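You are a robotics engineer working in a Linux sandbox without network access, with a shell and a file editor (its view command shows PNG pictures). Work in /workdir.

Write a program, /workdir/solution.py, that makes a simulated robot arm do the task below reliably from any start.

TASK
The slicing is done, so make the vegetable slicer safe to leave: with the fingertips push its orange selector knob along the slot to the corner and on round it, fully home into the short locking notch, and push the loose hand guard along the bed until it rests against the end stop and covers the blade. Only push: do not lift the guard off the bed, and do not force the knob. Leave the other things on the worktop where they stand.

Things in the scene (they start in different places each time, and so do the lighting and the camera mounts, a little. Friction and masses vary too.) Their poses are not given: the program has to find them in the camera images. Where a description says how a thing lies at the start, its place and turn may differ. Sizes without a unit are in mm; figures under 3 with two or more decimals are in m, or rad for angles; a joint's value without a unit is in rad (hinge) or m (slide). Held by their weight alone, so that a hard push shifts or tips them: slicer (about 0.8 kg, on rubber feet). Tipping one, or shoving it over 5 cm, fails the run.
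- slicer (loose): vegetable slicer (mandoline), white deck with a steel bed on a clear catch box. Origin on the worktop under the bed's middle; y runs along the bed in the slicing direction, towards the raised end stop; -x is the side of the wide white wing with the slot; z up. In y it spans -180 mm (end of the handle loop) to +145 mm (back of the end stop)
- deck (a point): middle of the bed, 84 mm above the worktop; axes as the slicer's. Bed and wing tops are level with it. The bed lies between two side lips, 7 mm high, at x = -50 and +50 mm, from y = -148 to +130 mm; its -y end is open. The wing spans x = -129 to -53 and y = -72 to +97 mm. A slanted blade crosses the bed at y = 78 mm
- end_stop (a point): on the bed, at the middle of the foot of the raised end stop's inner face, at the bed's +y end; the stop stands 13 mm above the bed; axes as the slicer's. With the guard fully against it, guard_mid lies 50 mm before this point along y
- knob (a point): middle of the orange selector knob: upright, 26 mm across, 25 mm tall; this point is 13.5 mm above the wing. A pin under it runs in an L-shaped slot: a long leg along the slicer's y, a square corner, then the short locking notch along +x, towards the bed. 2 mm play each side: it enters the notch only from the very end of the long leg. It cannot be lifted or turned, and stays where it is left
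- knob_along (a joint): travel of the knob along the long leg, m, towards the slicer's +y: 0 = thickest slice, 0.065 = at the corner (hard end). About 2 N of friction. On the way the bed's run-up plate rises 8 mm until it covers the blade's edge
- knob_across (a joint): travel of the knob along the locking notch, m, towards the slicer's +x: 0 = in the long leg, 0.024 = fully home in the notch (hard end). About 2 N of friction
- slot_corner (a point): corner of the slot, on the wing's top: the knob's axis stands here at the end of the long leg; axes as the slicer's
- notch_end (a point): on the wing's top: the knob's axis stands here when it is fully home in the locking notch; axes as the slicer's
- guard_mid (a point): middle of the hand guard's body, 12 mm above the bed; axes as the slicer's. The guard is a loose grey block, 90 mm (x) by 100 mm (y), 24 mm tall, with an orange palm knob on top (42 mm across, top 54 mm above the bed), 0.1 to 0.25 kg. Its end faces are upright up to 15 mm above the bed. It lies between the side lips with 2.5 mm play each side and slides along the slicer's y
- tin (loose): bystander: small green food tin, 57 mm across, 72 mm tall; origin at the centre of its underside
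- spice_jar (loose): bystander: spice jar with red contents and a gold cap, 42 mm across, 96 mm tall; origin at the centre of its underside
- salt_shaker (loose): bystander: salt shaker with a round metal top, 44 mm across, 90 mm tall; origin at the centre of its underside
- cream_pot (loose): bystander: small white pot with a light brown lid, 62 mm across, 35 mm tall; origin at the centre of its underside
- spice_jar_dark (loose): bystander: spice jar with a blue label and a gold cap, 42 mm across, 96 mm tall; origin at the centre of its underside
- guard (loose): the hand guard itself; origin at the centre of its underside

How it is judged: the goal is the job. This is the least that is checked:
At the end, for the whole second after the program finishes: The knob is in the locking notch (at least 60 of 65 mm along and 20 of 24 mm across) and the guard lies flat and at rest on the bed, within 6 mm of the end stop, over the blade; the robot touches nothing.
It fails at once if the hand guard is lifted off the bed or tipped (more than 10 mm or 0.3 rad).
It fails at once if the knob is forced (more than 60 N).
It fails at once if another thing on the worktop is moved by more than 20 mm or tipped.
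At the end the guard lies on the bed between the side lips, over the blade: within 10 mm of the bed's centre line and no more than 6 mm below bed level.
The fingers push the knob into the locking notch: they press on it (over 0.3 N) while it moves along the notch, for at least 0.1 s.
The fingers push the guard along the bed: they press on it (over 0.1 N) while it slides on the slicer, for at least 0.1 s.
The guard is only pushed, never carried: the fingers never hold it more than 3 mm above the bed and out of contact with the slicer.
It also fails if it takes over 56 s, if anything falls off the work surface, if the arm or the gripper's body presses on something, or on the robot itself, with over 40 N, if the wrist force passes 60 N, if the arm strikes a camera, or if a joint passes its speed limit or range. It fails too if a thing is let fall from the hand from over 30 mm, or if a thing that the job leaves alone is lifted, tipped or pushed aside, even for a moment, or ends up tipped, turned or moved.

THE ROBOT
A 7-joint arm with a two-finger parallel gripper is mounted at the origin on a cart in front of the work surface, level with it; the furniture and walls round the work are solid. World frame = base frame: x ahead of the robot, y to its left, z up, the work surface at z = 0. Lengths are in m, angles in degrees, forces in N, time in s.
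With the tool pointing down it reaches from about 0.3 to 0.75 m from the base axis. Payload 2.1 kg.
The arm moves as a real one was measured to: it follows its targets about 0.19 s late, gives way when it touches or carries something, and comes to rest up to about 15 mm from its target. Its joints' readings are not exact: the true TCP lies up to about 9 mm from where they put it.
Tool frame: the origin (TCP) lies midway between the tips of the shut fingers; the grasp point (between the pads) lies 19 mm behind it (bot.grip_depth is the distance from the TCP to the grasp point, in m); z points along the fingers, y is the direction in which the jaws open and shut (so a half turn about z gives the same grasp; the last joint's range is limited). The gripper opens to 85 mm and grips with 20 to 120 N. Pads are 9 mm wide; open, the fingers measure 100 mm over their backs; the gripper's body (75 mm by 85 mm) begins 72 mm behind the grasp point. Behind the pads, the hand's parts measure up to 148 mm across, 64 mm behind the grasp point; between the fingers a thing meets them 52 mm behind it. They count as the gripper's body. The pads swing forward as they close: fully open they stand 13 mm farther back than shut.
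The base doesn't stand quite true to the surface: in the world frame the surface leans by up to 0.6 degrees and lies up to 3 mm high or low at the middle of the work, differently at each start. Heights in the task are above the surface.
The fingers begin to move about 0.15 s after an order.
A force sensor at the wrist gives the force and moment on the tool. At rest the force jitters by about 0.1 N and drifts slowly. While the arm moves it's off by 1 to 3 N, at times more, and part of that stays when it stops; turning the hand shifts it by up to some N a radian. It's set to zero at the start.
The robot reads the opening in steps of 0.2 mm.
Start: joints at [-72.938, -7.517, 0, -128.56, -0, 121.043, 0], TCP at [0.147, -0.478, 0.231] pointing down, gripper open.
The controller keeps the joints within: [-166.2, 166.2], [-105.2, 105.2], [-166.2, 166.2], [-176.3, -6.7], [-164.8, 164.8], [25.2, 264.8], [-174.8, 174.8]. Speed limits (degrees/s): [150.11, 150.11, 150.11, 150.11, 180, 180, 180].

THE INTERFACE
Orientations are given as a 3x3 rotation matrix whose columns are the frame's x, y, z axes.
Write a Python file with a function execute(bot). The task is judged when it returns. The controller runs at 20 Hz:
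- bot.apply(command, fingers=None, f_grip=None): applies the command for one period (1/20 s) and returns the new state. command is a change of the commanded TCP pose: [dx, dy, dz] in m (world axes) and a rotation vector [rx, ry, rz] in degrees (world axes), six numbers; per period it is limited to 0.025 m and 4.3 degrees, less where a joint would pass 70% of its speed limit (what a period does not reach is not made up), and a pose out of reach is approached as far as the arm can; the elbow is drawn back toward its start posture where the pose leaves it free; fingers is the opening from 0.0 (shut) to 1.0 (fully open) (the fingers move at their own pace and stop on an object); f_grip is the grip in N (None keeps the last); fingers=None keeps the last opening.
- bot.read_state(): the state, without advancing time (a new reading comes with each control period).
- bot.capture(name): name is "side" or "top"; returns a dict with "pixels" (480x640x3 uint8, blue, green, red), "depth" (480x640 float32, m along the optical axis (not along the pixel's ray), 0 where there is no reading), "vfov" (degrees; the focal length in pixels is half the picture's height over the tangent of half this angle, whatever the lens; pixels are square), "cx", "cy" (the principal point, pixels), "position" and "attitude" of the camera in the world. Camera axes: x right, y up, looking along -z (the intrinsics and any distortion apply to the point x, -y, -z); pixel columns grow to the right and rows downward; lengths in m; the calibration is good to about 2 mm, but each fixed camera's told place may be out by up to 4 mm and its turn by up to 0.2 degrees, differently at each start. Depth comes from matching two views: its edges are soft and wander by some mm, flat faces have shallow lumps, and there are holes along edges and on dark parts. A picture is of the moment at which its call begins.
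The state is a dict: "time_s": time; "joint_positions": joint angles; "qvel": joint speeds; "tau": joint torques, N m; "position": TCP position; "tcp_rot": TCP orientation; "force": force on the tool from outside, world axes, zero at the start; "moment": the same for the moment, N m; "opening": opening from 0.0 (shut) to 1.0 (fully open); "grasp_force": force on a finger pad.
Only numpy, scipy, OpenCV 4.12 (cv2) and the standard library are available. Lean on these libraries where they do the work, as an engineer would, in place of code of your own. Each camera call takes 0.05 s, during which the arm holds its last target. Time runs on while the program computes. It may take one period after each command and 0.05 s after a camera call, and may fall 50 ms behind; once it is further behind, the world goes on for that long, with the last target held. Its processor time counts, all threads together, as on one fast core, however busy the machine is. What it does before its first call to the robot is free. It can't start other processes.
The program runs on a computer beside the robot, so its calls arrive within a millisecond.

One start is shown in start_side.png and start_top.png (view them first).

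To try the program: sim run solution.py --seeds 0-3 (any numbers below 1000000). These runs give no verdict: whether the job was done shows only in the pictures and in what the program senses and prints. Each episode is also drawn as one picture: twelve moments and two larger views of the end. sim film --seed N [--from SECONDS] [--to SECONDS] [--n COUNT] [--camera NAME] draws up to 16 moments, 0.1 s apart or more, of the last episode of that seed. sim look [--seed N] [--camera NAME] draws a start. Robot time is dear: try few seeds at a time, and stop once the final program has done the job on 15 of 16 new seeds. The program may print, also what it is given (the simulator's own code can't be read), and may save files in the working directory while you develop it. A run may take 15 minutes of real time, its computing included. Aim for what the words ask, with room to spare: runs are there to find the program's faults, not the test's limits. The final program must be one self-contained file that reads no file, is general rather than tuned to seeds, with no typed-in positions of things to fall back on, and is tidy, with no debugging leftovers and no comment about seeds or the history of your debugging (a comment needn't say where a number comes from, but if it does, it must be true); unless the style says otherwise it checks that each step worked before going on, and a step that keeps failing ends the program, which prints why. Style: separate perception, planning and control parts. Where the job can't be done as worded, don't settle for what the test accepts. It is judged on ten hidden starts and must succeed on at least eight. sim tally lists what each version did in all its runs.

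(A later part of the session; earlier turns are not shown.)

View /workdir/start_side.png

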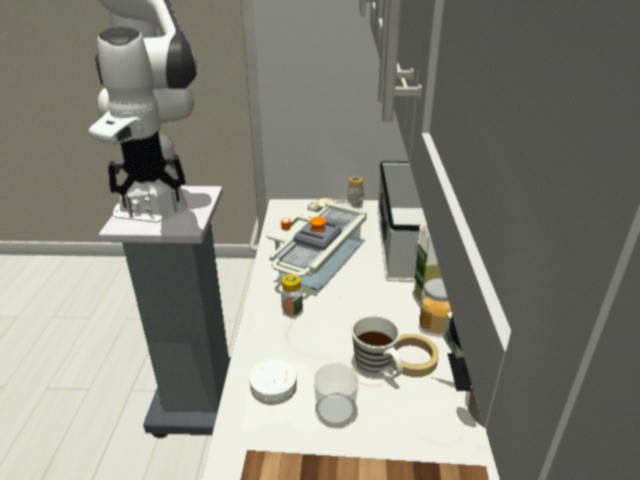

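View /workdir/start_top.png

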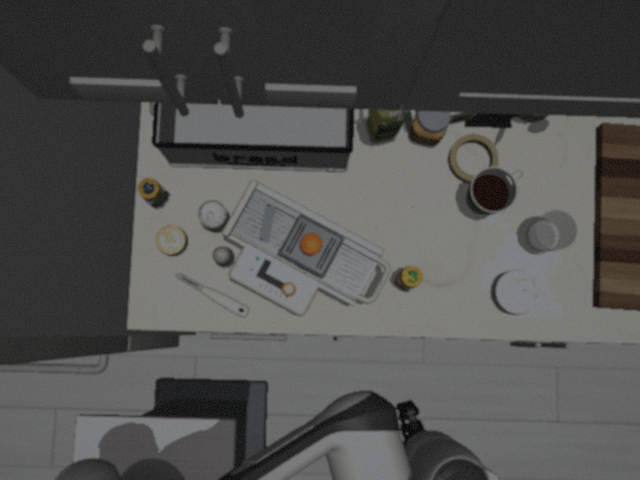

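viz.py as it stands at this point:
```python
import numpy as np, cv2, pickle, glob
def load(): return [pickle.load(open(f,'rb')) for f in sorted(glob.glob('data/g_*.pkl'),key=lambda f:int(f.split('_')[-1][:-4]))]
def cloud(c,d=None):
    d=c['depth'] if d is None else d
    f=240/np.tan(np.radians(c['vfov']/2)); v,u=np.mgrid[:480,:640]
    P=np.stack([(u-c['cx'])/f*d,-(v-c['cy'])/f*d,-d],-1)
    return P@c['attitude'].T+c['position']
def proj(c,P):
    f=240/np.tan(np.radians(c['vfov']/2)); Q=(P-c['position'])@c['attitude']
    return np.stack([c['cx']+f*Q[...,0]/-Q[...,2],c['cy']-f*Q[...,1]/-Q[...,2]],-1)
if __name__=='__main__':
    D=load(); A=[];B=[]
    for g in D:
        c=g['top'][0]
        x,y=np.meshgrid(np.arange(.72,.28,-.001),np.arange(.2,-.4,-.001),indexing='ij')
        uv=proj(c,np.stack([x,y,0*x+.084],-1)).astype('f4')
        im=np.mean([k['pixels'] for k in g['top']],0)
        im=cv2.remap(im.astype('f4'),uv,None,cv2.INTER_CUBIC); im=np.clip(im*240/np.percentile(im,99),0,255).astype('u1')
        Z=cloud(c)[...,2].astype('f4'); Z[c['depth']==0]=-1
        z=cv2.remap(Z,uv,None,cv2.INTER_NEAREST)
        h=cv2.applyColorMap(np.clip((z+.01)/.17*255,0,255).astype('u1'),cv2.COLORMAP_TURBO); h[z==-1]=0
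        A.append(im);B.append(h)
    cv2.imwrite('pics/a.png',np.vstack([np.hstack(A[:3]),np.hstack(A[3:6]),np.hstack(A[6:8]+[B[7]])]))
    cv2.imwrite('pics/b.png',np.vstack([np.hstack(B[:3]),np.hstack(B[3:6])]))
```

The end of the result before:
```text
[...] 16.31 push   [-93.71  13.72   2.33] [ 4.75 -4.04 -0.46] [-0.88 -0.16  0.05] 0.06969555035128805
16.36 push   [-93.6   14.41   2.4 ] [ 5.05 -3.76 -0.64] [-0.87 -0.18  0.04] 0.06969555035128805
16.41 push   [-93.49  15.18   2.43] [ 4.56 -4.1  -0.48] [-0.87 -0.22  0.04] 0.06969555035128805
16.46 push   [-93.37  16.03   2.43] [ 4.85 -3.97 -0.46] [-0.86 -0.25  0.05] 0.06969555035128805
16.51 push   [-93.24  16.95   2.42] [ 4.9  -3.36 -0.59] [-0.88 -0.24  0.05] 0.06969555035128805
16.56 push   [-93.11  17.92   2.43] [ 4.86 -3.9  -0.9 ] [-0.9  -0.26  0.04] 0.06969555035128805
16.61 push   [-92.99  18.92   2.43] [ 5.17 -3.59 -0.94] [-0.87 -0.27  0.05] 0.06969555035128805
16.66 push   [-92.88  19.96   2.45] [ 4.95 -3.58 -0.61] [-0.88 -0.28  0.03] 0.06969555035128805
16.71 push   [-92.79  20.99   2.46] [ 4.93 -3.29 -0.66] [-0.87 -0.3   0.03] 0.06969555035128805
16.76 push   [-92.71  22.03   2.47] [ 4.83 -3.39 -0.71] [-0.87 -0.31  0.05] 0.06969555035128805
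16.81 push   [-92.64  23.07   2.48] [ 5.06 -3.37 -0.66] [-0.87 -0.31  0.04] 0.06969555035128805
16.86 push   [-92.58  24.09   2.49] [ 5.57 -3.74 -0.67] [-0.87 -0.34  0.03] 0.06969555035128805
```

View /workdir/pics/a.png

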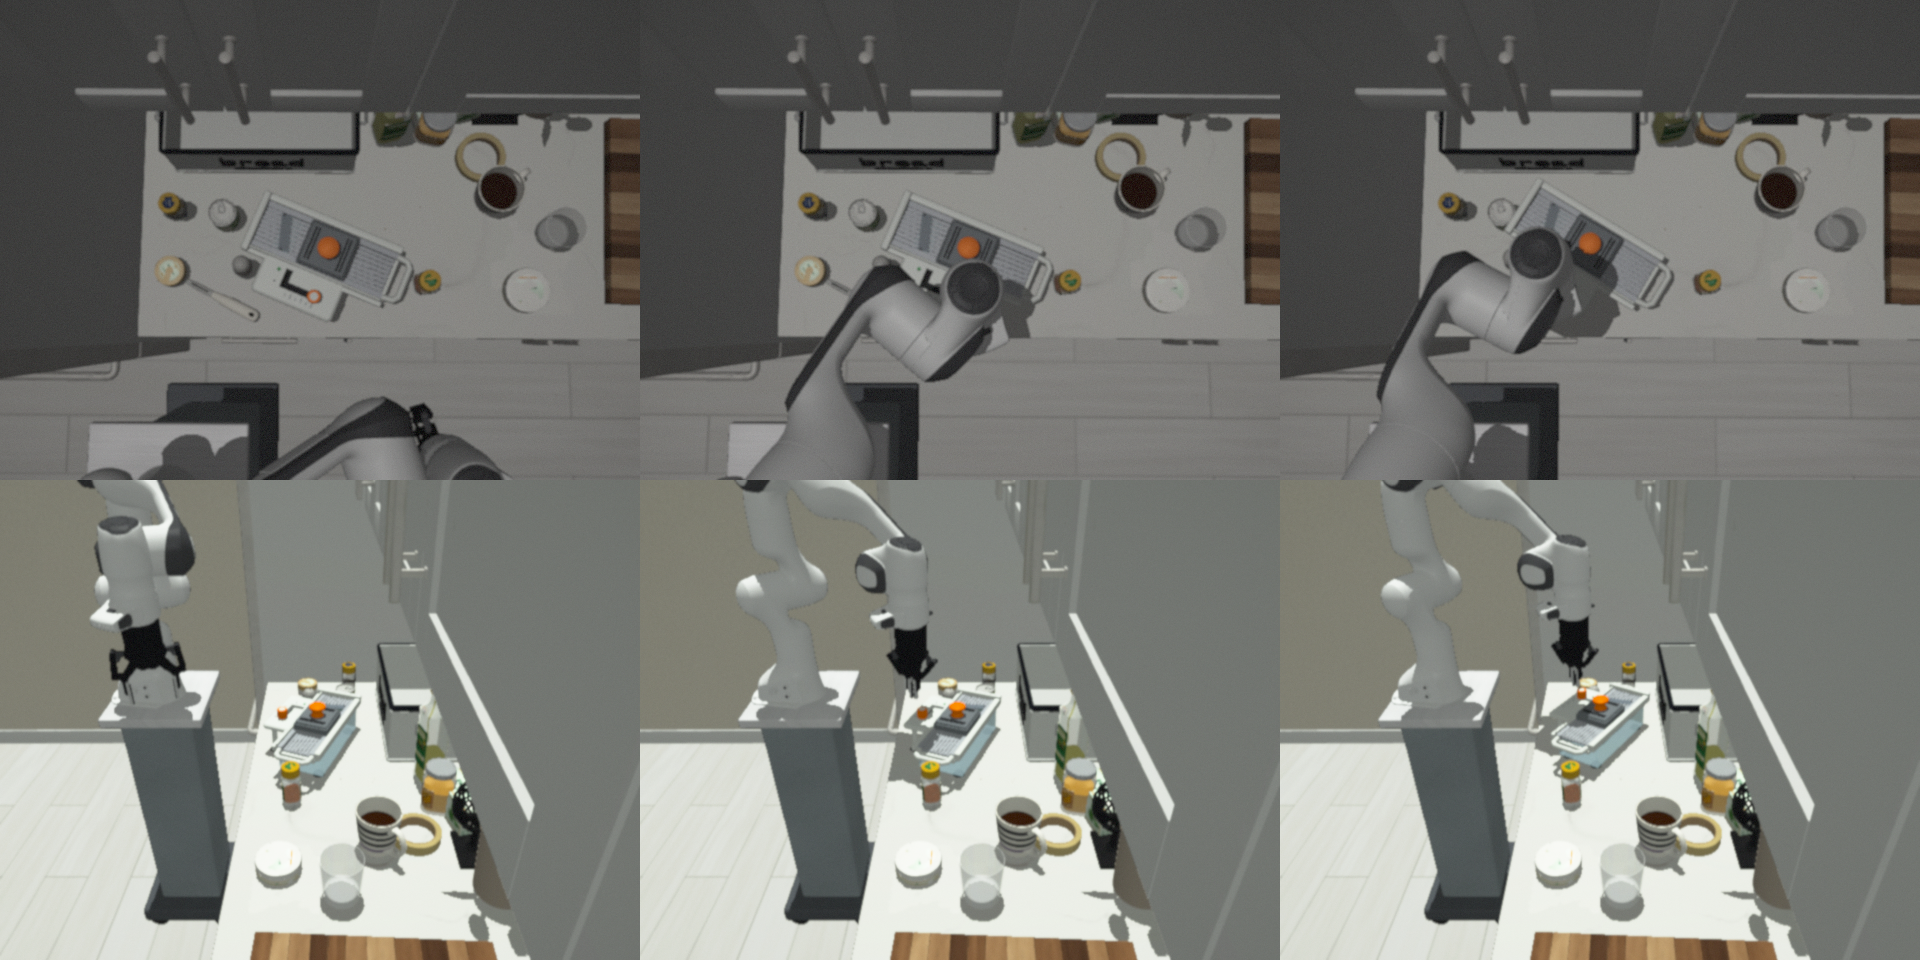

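```bash
cd /workdir; cat > solution.py <<'E'
"""Make the vegetable slicer safe: selector knob into its notch, hand guard against the end stop.

The top camera gives the slicer's pose and the places of knob and guard. Three light touches
measure the offset between that picture and the arm's own readings. The slicer slides under
little more force than the knob needs, so every push is bounded by position and ends as soon
as the hard end is felt. The camera checks the results. Units: m, s, N, rad.
"""
from collections import deque
from dataclasses import dataclass

import cv2
import numpy as np
from scipy.optimize import least_squares
from scipy.spatial.transform import Rotation
from scipy.special import expit

# Slicer geometry. Deck frame: the slicer's axes, origin at the middle of the bed's top.
DECK_HEIGHT = 0.084
BODY = (-0.062, 0.062, -0.148, 0.145)       # x from, x to, y from, y to
WING = (-0.129, 0.0, -0.072, 0.097)
SLOT_CORNER = np.array([-0.095, 0.040])
LONG_LEG, NOTCH, SLOT_HALF_WIDTH = 0.065, 0.024, 0.006
NOTCH_END = SLOT_CORNER + [NOTCH, 0.0]
KNOB_RADIUS, KNOB_MID_HEIGHT = 0.013, 0.0135
PALM_RADIUS, PALM_RIM_HEIGHT = 0.021, 0.048
GUARD_HALF_LENGTH, GUARD_HOME_Y = 0.050, 0.080

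# Half size of the shut fingertips along the slicer's x (over their backs) and y.
TIP_HALF_X, TIP_HALF_Y = 0.0075, 0.0045
X, Y, Z = np.eye(3)


class StepFailed(Exception):
    """A step did not work; the message says why."""


# ------------------------------------------------------------------------------ perception

@dataclass
class Frame:
    """An upright frame in the world."""
    origin: np.ndarray
    yaw: float

    @property
    def axes(self):
        return Rotation.from_euler("z", self.yaw).as_matrix()

    def to_world(self, points):
        return np.asarray(points) @ self.axes.T + self.origin

    def to_local(self, points):
        return (points - self.origin) @ self.axes


@dataclass
class Scene:
    """The deck frame, and in it the knob's and guard's x, y and the depth points around."""
    deck: Frame
    knob: np.ndarray
    guard: np.ndarray
    points: np.ndarray

    @property
    def knob_along(self):
        return self.knob[1] - SLOT_CORNER[1] + LONG_LEG

    @property
    def knob_across(self):
        return self.knob[0] - SLOT_CORNER[0]

    @property
    def guard_gap(self):
        return GUARD_HOME_Y - self.guard[1]


class TopView:
    """A few pictures of the top camera, averaged."""

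    def __init__(self, bot, count=3):
        shots = [bot.capture("top") for _ in range(count)]
        shot = shots[0]
        self.colour = np.mean([s["pixels"] for s in shots], axis=0, dtype=np.float32)
        depths = np.array([s["depth"] for s in shots])
        readings = (depths > 0).sum(axis=0)
        depth = depths.sum(axis=0) / np.maximum(readings, 1)
        self.valid = readings > 0
        self.position, self.attitude = np.array(shot["position"]), np.array(shot["attitude"])
        self.centre = np.array([shot["cx"], shot["cy"]])
        self.focal = depth.shape[0] / 2 / np.tan(np.radians(shot["vfov"]) / 2)
        v, u = np.indices(depth.shape)
        self.rays = np.dstack([(u - shot["cx"]) / self.focal, (shot["cy"] - v) / self.focal,
                               -np.ones(depth.shape)]) @ self.attitude.T
        self.points = self.position + self.rays * depth[..., None]

    def on_level(self, mask, z):
        """World points where the masked pixels' rays meet the level z."""
        rays = self.rays[mask]
        return self.position + rays * ((z - self.position[2]) / rays[:, 2:])

    def patch(self, frame, box, height, step=0.0005):
        """Square-on picture of a level box in a frame: the x, y of its pixels and their colours."""
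        x, y = np.meshgrid(np.arange(box[0], box[1], step), np.arange(box[2], box[3], step))
        world = frame.to_world(np.dstack([x, y, np.full_like(x, height)]))
        seen = (world - self.position) @ self.attitude
        pixels = self.centre + self.focal * seen[..., :2] * [-1, 1] / seen[..., 2:]
        return np.dstack([x, y]), cv2.remap(self.colour, pixels.astype(np.float32), None, cv2.INTER_CUBIC)


def depth_inside(xy, box):
    """How far points lie inside a box; negative outside."""
    x, y = xy[..., 0], xy[..., 1]
    return np.minimum(np.minimum(x - box[0], box[1] - x), np.minimum(y - box[2], box[3] - y))


def inside_outline(xy):
    return np.maximum(depth_inside(xy, BODY), depth_inside(xy, WING))


def find_palm_knob(view):
    """Rough world position of the guard's palm knob: the orange disc that stands above the deck."""
    hue, saturation, _ = cv2.split(cv2.cvtColor(view.colour.astype(np.uint8), cv2.COLOR_BGR2HSV))
    at_height = np.abs(view.points[..., 2] - DECK_HEIGHT - PALM_RIM_HEIGHT) < 0.02
    mask = (hue < 19) & (saturation > 100) & at_height & view.valid
    count, labels, stats, _ = cv2.connectedComponentsWithStats(mask.astype(np.uint8))
    radius_px = PALM_RADIUS * view.focal / (view.position[2] - DECK_HEIGHT - PALM_RIM_HEIGHT)
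    misfit = np.abs(stats[1:, cv2.CC_STAT_AREA] / (np.pi * radius_px ** 2) - 1)
    if count < 2 or misfit.min() > 0.6:
        raise StepFailed("the hand guard is not in sight")
    return np.median(view.points[labels == 1 + misfit.argmin()], axis=0)


def fit_outline(view, palm):
    """Deck frame from the slicer's outline in the depth picture."""
    near = view.valid & (np.linalg.norm(view.points[..., :2] - palm[:2], axis=-1) < 0.26)
    heights = view.points[near, 2]
    z = np.median(heights[np.abs(heights - DECK_HEIGHT) < 0.016])
    spots, raised = view.on_level(near, z), heights > z - 0.025

    def misfit(pose, stride):
        local = Frame(np.array([pose[0], pose[1], z]), pose[2]).to_local(spots[::stride])
        return expit(inside_outline(local) / 0.003) - raised[::stride]

    guesses = [(palm[0] + along * np.sin(yaw), palm[1] - along * np.cos(yaw), yaw)
               for yaw in np.radians(np.arange(-180, 180, 10))
               for along in np.arange(-0.1, GUARD_HOME_Y + 0.01, 0.03)]
    guess = min(guesses, key=lambda pose: np.abs(misfit(pose, 53)).sum())
    x, y, yaw = least_squares(misfit, guess, args=(3,), loss="soft_l1", f_scale=0.3,
                              x_scale=[1, 1, 10]).x
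    deck = Frame(np.array([x, y, z]), yaw)
    if raised[inside_outline(deck.to_local(spots)) > 0.005].mean() < 0.85:
        raise StepFailed("the slicer's outline was not found")
    return deck


def locate_orange_disc(view, deck, box, height, radius):
    """Deck x, y of the middle of the orange knob inside a box."""
    xy, colour = view.patch(deck, box, height)
    colour = colour / np.median(colour, axis=(0, 1))
    orange = colour[..., 2] - colour[..., 0]
    mask = (orange > 0.5 * np.percentile(orange, 99.5)).astype(np.uint8)
    contours, _ = cv2.findContours(mask, cv2.RETR_EXTERNAL, cv2.CHAIN_APPROX_NONE)
    if not contours:
        raise StepFailed("an orange knob is not in sight")
    hull = cv2.convexHull(max(contours, key=len))[:, 0]
    moments = cv2.moments((xy[hull[:, 1], hull[:, 0]] * 1000).astype(np.float32))
    if not 0.8 < np.sqrt(moments["m00"] / np.pi) / 1000 / radius < 1.25:
        raise StepFailed("an orange knob is not fully in sight")
    return np.array([moments["m10"], moments["m01"]]) / moments["m00"] / 1000


def fit_slot(view, deck, knob):
    """Shift in x, y that lays the modelled slot on the dark L beside the knob."""
    (x, y), w = SLOT_CORNER, SLOT_HALF_WIDTH
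    leg, notch = (x - w, x + w, y - LONG_LEG - w, y + w), (x - w, x + NOTCH + w, y - w, y + w)
    xy, colour = view.patch(deck, (x - 0.013, x + NOTCH + 0.01, y - LONG_LEG - 0.013, y + 0.013), 0.0, 0.001)
    visible = np.linalg.norm(xy - knob, axis=-1) > KNOB_RADIUS + 0.004
    xy, grey = xy[visible], colour[visible].mean(axis=-1)
    dark, light = np.percentile(grey, [5, 80])
    darkness = (light - grey) / (light - dark)

    def misfit(shift):
        inside = np.maximum(depth_inside(xy - shift, leg), depth_inside(xy - shift, notch))
        return expit(inside / 0.001) - darkness

    shift = least_squares(misfit, np.zeros(2), loss="cauchy", f_scale=0.2, x_scale=0.001).x
    if np.linalg.norm(shift) > 0.006:
        raise StepFailed("the slot is not where the slicer's outline puts it")
    return shift


def observe(bot):
    """Measure the scene. The arm must be out of the top camera's way."""
    view = TopView(bot)
    palm = find_palm_knob(view)
    deck = fit_outline(view, palm)
    knob = locate_orange_disc(view, deck, (WING[0] + 0.01, -0.05, -0.05, 0.065), KNOB_MID_HEIGHT, KNOB_RADIUS)
    x, y, _ = deck.to_local(palm)
    guard = locate_orange_disc(view, deck, (x - 0.04, x + 0.04, y - 0.04, y + 0.04), PALM_RIM_HEIGHT, PALM_RADIUS)
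    shift = fit_slot(view, deck, knob)
    deck = Frame(deck.to_world([*shift, 0.0]), deck.yaw)
    return Scene(deck, knob - shift, guard - shift, deck.to_local(view.points[view.valid]))


# --------------------------------------------------------------------------------- control

class Arm:
    """Moves the shut fingertips in world coordinates, closing the loop on the measured TCP."""
    PERIOD = 0.05
    LAG_PERIODS = 4
    GAIN, TRIM_GAIN = 0.8, 4.0
    SENSOR_LEVER = 0.26         # from the wrist sensor to the fingertips
    TOUCH_SPEED, PUSH_SPEED, CREEP_SPEED = 0.012, 0.025, 0.006

    def __init__(self, bot):
        self.bot = bot
        self.state = bot.read_state()
        self.command = self.position.copy()
        self.attitude = Rotation.from_matrix(self.state["tcp_rot"])
        self.trim = np.zeros(3)
        self.references = deque([self.position] * self.LAG_PERIODS, maxlen=self.LAG_PERIODS)
        self.loads = deque(maxlen=5)

    @property
    def position(self):
        return np.array(self.state["position"])

    @property
    def reference(self):
        return self.references[-1]

    def track(self, reference, turn=(0.0, 0.0, 0.0)):
        """One control period. The trim makes up for the joints' friction."""
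        error = np.clip(self.references[0] - self.position, -0.004, 0.004)
        self.references.append(reference)
        self.trim = np.clip(self.trim + self.TRIM_GAIN * self.PERIOD * error, -0.02, 0.02)
        step = reference + self.trim + self.GAIN * error - self.command
        step *= min(1.0, 0.02 / max(np.linalg.norm(step), 1e-9))
        self.command += step
        self.state = self.bot.apply([*step, *np.degrees(turn)], fingers=0.0, f_grip=20.0)
        # Sideways forces are far less noisy when taken from the moment.
        mx, my, _ = self.state["moment"]
        self.loads.append(np.array([-my / self.SENSOR_LEVER, mx / self.SENSOR_LEVER, self.state["force"][2]]))

    def move(self, target, speed=0.08, tolerance=0.003, attitude=None):
        """Straight free move, ending once the TCP has been measured near the target."""
        start = self.reference
        turn = np.zeros(3)
        if attitude is not None:
            turn, self.attitude = (attitude * self.attitude.inv()).as_rotvec(), attitude
        duration = max(np.linalg.norm(target - start) / speed, np.linalg.norm(turn) / 0.6) + 0.2
        phase = np.linspace(0.0, 1.0, int(duration / self.PERIOD) + 2)
        shares = phase ** 2 * (3 - 2 * phase)
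        for before, share in zip(shares, shares[1:]):
            self.track(start + share * (target - start), turn * (share - before))
        for _ in range(50):
            if np.linalg.norm(self.position - target) < tolerance:
                return
            self.track(target)
        if np.linalg.norm(self.position - target) > tolerance + 0.002:
            raise StepFailed("the arm did not reach its target")

    def tare(self):
        """Hold still for a moment and return the mean load."""
        for _ in range(self.loads.maxlen + 1):
            self.track(self.reference)
        return np.mean(self.loads, axis=0)

    def let_go(self, direction):
        """Stop pressing along a direction at once."""
        reference = self.reference + direction * ((self.position - self.reference) @ direction - 0.002)
        self.references.extend([reference] * self.LAG_PERIODS)
        self.trim -= direction * (self.trim @ direction)
        self.track(reference)

    def touch(self, direction, reach, threshold):
        """Advance until something resists, and return the TCP position there."""
        zero = self.tare()
        for _ in range(int(reach / self.TOUCH_SPEED / self.PERIOD)):
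            self.track(self.reference + direction * self.TOUCH_SPEED * self.PERIOD)
            if (zero - self.loads[-1]) @ direction > threshold:
                contact = self.position
                self.let_go(direction)
                return contact
        self.let_go(direction)
        raise StepFailed("the fingers felt nothing where the camera saw the slicer")

    def push(self, direction, end, window, rise, limit):
        """Slide something to its hard end, which is expected within `window` of the TCP position `end`.

        Stops when the resistance there climbs by `rise`, when the window has been passed, or
        anywhere at the resistance `limit`. Returns whether the window was reached.
        """
        zero = self.tare()
        history = deque([0.0], maxlen=12)
        deadline = self.state["time_s"] + (end - self.position) @ direction / self.PUSH_SPEED + 5.0
        while True:
            to_go = (end - self.reference) @ direction
            speed = np.clip(2.5 * (to_go - window), self.CREEP_SPEED, self.PUSH_SPEED)
            self.track(self.reference + direction * speed * self.PERIOD)
            beyond = (self.position - end) @ direction
            resistance = (zero - self.loads[-1]) @ direction
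            at_hard_end = beyond > -window and resistance > np.median(history) + rise
            if at_hard_end or beyond > window or resistance > limit or self.state["time_s"] > deadline:
                self.let_go(direction)
                return beyond > -window
            history.append(resistance)


# -------------------------------------------------------------------------------- planning

class Job:
    """The steps of the task. Fingertip places are planned in the deck frame."""
    TRAVEL_HEIGHT = 0.080       # clears the palm knob and the jars
    PUSH_HEIGHT = 0.008
    UNCERTAINTY = 0.020         # camera and arm errors together, before the touches
    CLEARANCE = 0.007           # kept from things after the touches
    ATTEMPTS = 3
    LAST_START = 43.0           # a later attempt would not end in time

    def __init__(self, bot):
        self.bot = bot
        self.arm = Arm(bot)
        self.lookout = self.arm.position
        self.offset = np.zeros(3)       # the arm's reading minus the camera's, in deck axes
        self.scene = observe(bot)

    def tcp_at(self, x, y, z):
        return self.scene.deck.to_world(np.array([x, y, z]) + self.offset)

    def go(self, x, y, z, **options):
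        self.arm.move(self.tcp_at(x, y, z), **options)

    def tip(self):
        return self.scene.deck.to_local(self.arm.reference) - self.offset

    def fly_to(self, x, y, z):
        """Cross over everything and come down, the jaws' axis across the slicer."""
        down = np.column_stack([-Y, -X, -Z])
        attitudes = [Rotation.from_matrix(self.scene.deck.axes @ (down * [s, s, 1])) for s in (1, -1)]
        attitude = min(attitudes, key=lambda a: (a * self.arm.attitude.inv()).magnitude())
        self.go(x, y, self.TRAVEL_HEIGHT, speed=0.2, tolerance=0.008, attitude=attitude)
        self.go(x, y, z, tolerance=0.002)

    def back_off(self, direction):
        self.go(*(self.tip() - direction * self.CLEARANCE), tolerance=0.004)

    def withdraw(self):
        """Rise and leave the top camera's view of the slicer."""
        self.go(*self.tip()[:2], self.TRAVEL_HEIGHT, speed=0.15, tolerance=0.02)
        self.arm.move(self.lookout, speed=0.22, tolerance=0.02)

    def look(self):
        self.withdraw()
        self.scene = observe(self.bot)

    def calibrate(self, direction, expected, threshold):
        """Touch along a deck axis, where the camera expects the contact at the coordinate `expected`."""
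        deck, axis = self.scene.deck, np.abs(direction).argmax()
        reach = abs(expected - self.tip()[axis]) + self.UNCERTAINTY
        contact = self.arm.touch(deck.axes @ direction, reach, threshold)
        self.offset[axis] = deck.to_local(contact)[axis] - expected

    def free_spot_beside_wing(self, x):
        """A y along the wing's outer edge where nothing tall stands in the fingers' way."""
        points = self.scene.points
        tall = points[(points[:, 2] > -0.025) & (inside_outline(points) < -0.008)]
        for y in np.arange(0.055, -0.045, -0.02):
            if np.sum(np.linalg.norm(tall[:, :2] - [x, y], axis=1) < 0.04) < 10:
                return y
        raise StepFailed("there is no room for the fingers beside the wing")

    def feel_for_slicer(self):
        """Measure the offset on the wing's top, its outer edge and the knob; ends behind the knob."""
        edge = WING[0] - TIP_HALF_X
        outside = edge - self.UNCERTAINTY
        y = self.free_spot_beside_wing(outside)
        self.fly_to(SLOT_CORNER[0] - 0.005, (SLOT_CORNER[1] + WING[3]) / 2, self.UNCERTAINTY)
        self.calibrate(-Z, 0.0, threshold=1.8)

        self.go(*self.tip()[:2], self.PUSH_HEIGHT, tolerance=0.004)
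        self.go(outside, y, self.PUSH_HEIGHT, tolerance=0.005)
        self.go(outside, y, -0.010)
        self.calibrate(X, edge, threshold=0.8)

        x, y = self.scene.knob - [0.0, KNOB_RADIUS + TIP_HALF_Y]
        self.back_off(X)
        self.go(edge - self.CLEARANCE, y - self.UNCERTAINTY, self.PUSH_HEIGHT, speed=0.12, tolerance=0.004)
        self.go(x, y - self.UNCERTAINTY, self.PUSH_HEIGHT, tolerance=0.002)
        self.calibrate(Y, y, threshold=0.8)

    def push(self, direction, x, y, **options):
        reached = self.arm.push(self.scene.deck.axes @ direction, self.tcp_at(x, y, self.PUSH_HEIGHT), **options)
        self.back_off(direction)
        return reached

    def push_knob_to_corner(self):
        """From behind the knob."""
        x, y = SLOT_CORNER - [0.0, KNOB_RADIUS + TIP_HALF_Y]
        return self.push(Y, x, y, window=0.002, rise=0.4, limit=5.0)

    def push_knob_into_notch(self):
        """From the knob's outer side."""
        x, y = NOTCH_END - [KNOB_RADIUS + TIP_HALF_X, 0.0]
        return self.push(X, x, y, window=0.003, rise=0.9, limit=4.5)

    def lock_knob(self, behind_knob):
        """One attempt at whatever is left of the knob's way."""
        x, y = self.scene.knob
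        stand_off = KNOB_RADIUS + self.CLEARANCE
        if self.scene.knob_across > 0.005:
            self.fly_to(x - stand_off - TIP_HALF_X, y, self.PUSH_HEIGHT)
        else:
            if not behind_knob:
                self.fly_to(x, y - stand_off - TIP_HALF_Y, self.PUSH_HEIGHT)
            if not self.push_knob_to_corner():
                return
            beside = SLOT_CORNER[0] - stand_off - TIP_HALF_X
            self.go(beside, self.tip()[1], self.PUSH_HEIGHT)
            self.go(beside, SLOT_CORNER[1], self.PUSH_HEIGHT, tolerance=0.0015)
        self.push_knob_into_notch()

    def close_guard(self):
        """One attempt at pushing the guard to the end stop."""
        reach = GUARD_HALF_LENGTH + TIP_HALF_Y
        x, y = self.scene.guard
        self.fly_to(x, y - reach - 1.5 * self.CLEARANCE, self.PUSH_HEIGHT)
        self.push(Y, x, GUARD_HOME_Y - reach, window=0.005, rise=1.2, limit=4.0)

    def knob_locked(self):
        return self.scene.knob_across > NOTCH - 0.002 and self.scene.knob_along > LONG_LEG - 0.004

    def guard_closed(self):
        return self.scene.guard_gap < 0.003 and abs(self.scene.guard[0]) < 0.006

    def status(self):
        scene = self.scene
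        return (f"knob {scene.knob_along * 1000:.1f} mm along and {scene.knob_across * 1000:.1f} mm across, "
                f"guard {scene.guard_gap * 1000:.1f} mm from the end stop")

    def repeat_until(self, done, step, failure):
        """Do a step, check it with the camera, and try again while that is of use."""
        for attempt in range(self.ATTEMPTS):
            if done() or self.arm.state["time_s"] > self.LAST_START:
                break
            step(attempt)
            self.look()
        if not done():
            raise StepFailed(f"{failure}: {self.status()}")

    def run(self):
        self.feel_for_slicer()
        self.repeat_until(self.knob_locked, lambda attempt: self.lock_knob(behind_knob=attempt == 0),
                          "the knob is not home in the notch")
        self.repeat_until(self.guard_closed, lambda _: self.close_guard(),
                          "the guard is not against the end stop")
        if not self.knob_locked():
            raise StepFailed(f"the knob has left the notch: {self.status()}")


def execute(bot):
    try:
        job = Job(bot)
        job.run()
        print(f"Slicer made safe: {job.status()}")
    except StepFailed as failure:
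        print(f"Stopped: {failure}")
E
cat > ptest.py <<'E'
import solution as S, time, numpy as np
from viz import load
np.set_printoptions(precision=2,suppress=True)
class B:
    def __init__(s,g): s.g=g;s.i=0
    def capture(s,n): s.i+=1; return s.g[n][s.i-1]
fs=S.fit_slot
def w(*a):
    r=fs(*a); print('shift',r*1e3,end=' '); return r
S.fit_slot=w
for g in load():
    t=time.process_time(); sc=S.observe(B(g)); print(f'{time.process_time()-t:.2f}s',sc.deck.origin*1e3,round(np.degrees(sc.deck.yaw),1),'along %.1f across %.1f'%(sc.knob_along*1e3,sc.knob_across*1e3),sc.guard*1e3)
E
OMP_NUM_THREADS=1 python3 ptest.py
```

```text
shift [-0.04 -2.04] 0.66s [ 517.09 -360.62   81.9 ] -15.1 along 5.1 across 0.5 [ -1.03 -15.65]
shift [ 0.38 -1.79] 0.40s [ 481.46 -348.73   83.56] -21.5 along 1.1 across 0.1 [ -2.4  -15.35]
shift [-0.01 -0.83] 0.42s [ 478.91 -326.03   84.22] -20.2 along 5.9 across 0.3 [ -1.29 -13.31]
shift [-0.61 -1.11] 0.45s [ 499.79 -304.29   88.94] -22.7 along 2.0 across 0.6 [ -1.37 -13.67]
shift [ 0.2 -1.1] 0.48s [ 528.43 -348.83   81.99] -30.0 along 10.9 across 0.4 [ -0.85 -17.56]
shift [-0.1  -0.67] 0.43s [ 508.16 -393.61   90.56] -25.0 along 4.4 across 0.5 [-0.37 -8.38]
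shift [ 0.67 -2.25] 0.45s [ 527.81 -392.18   82.12] -26.9 along 26.5 across 0.9 [ -2.14 -16.63]
shift [-0.39 -2.27] 0.46s [ 490.47 -413.87   82.66] -19.2 along 17.1 across 0.1 [ -2.22 -18.21]
```

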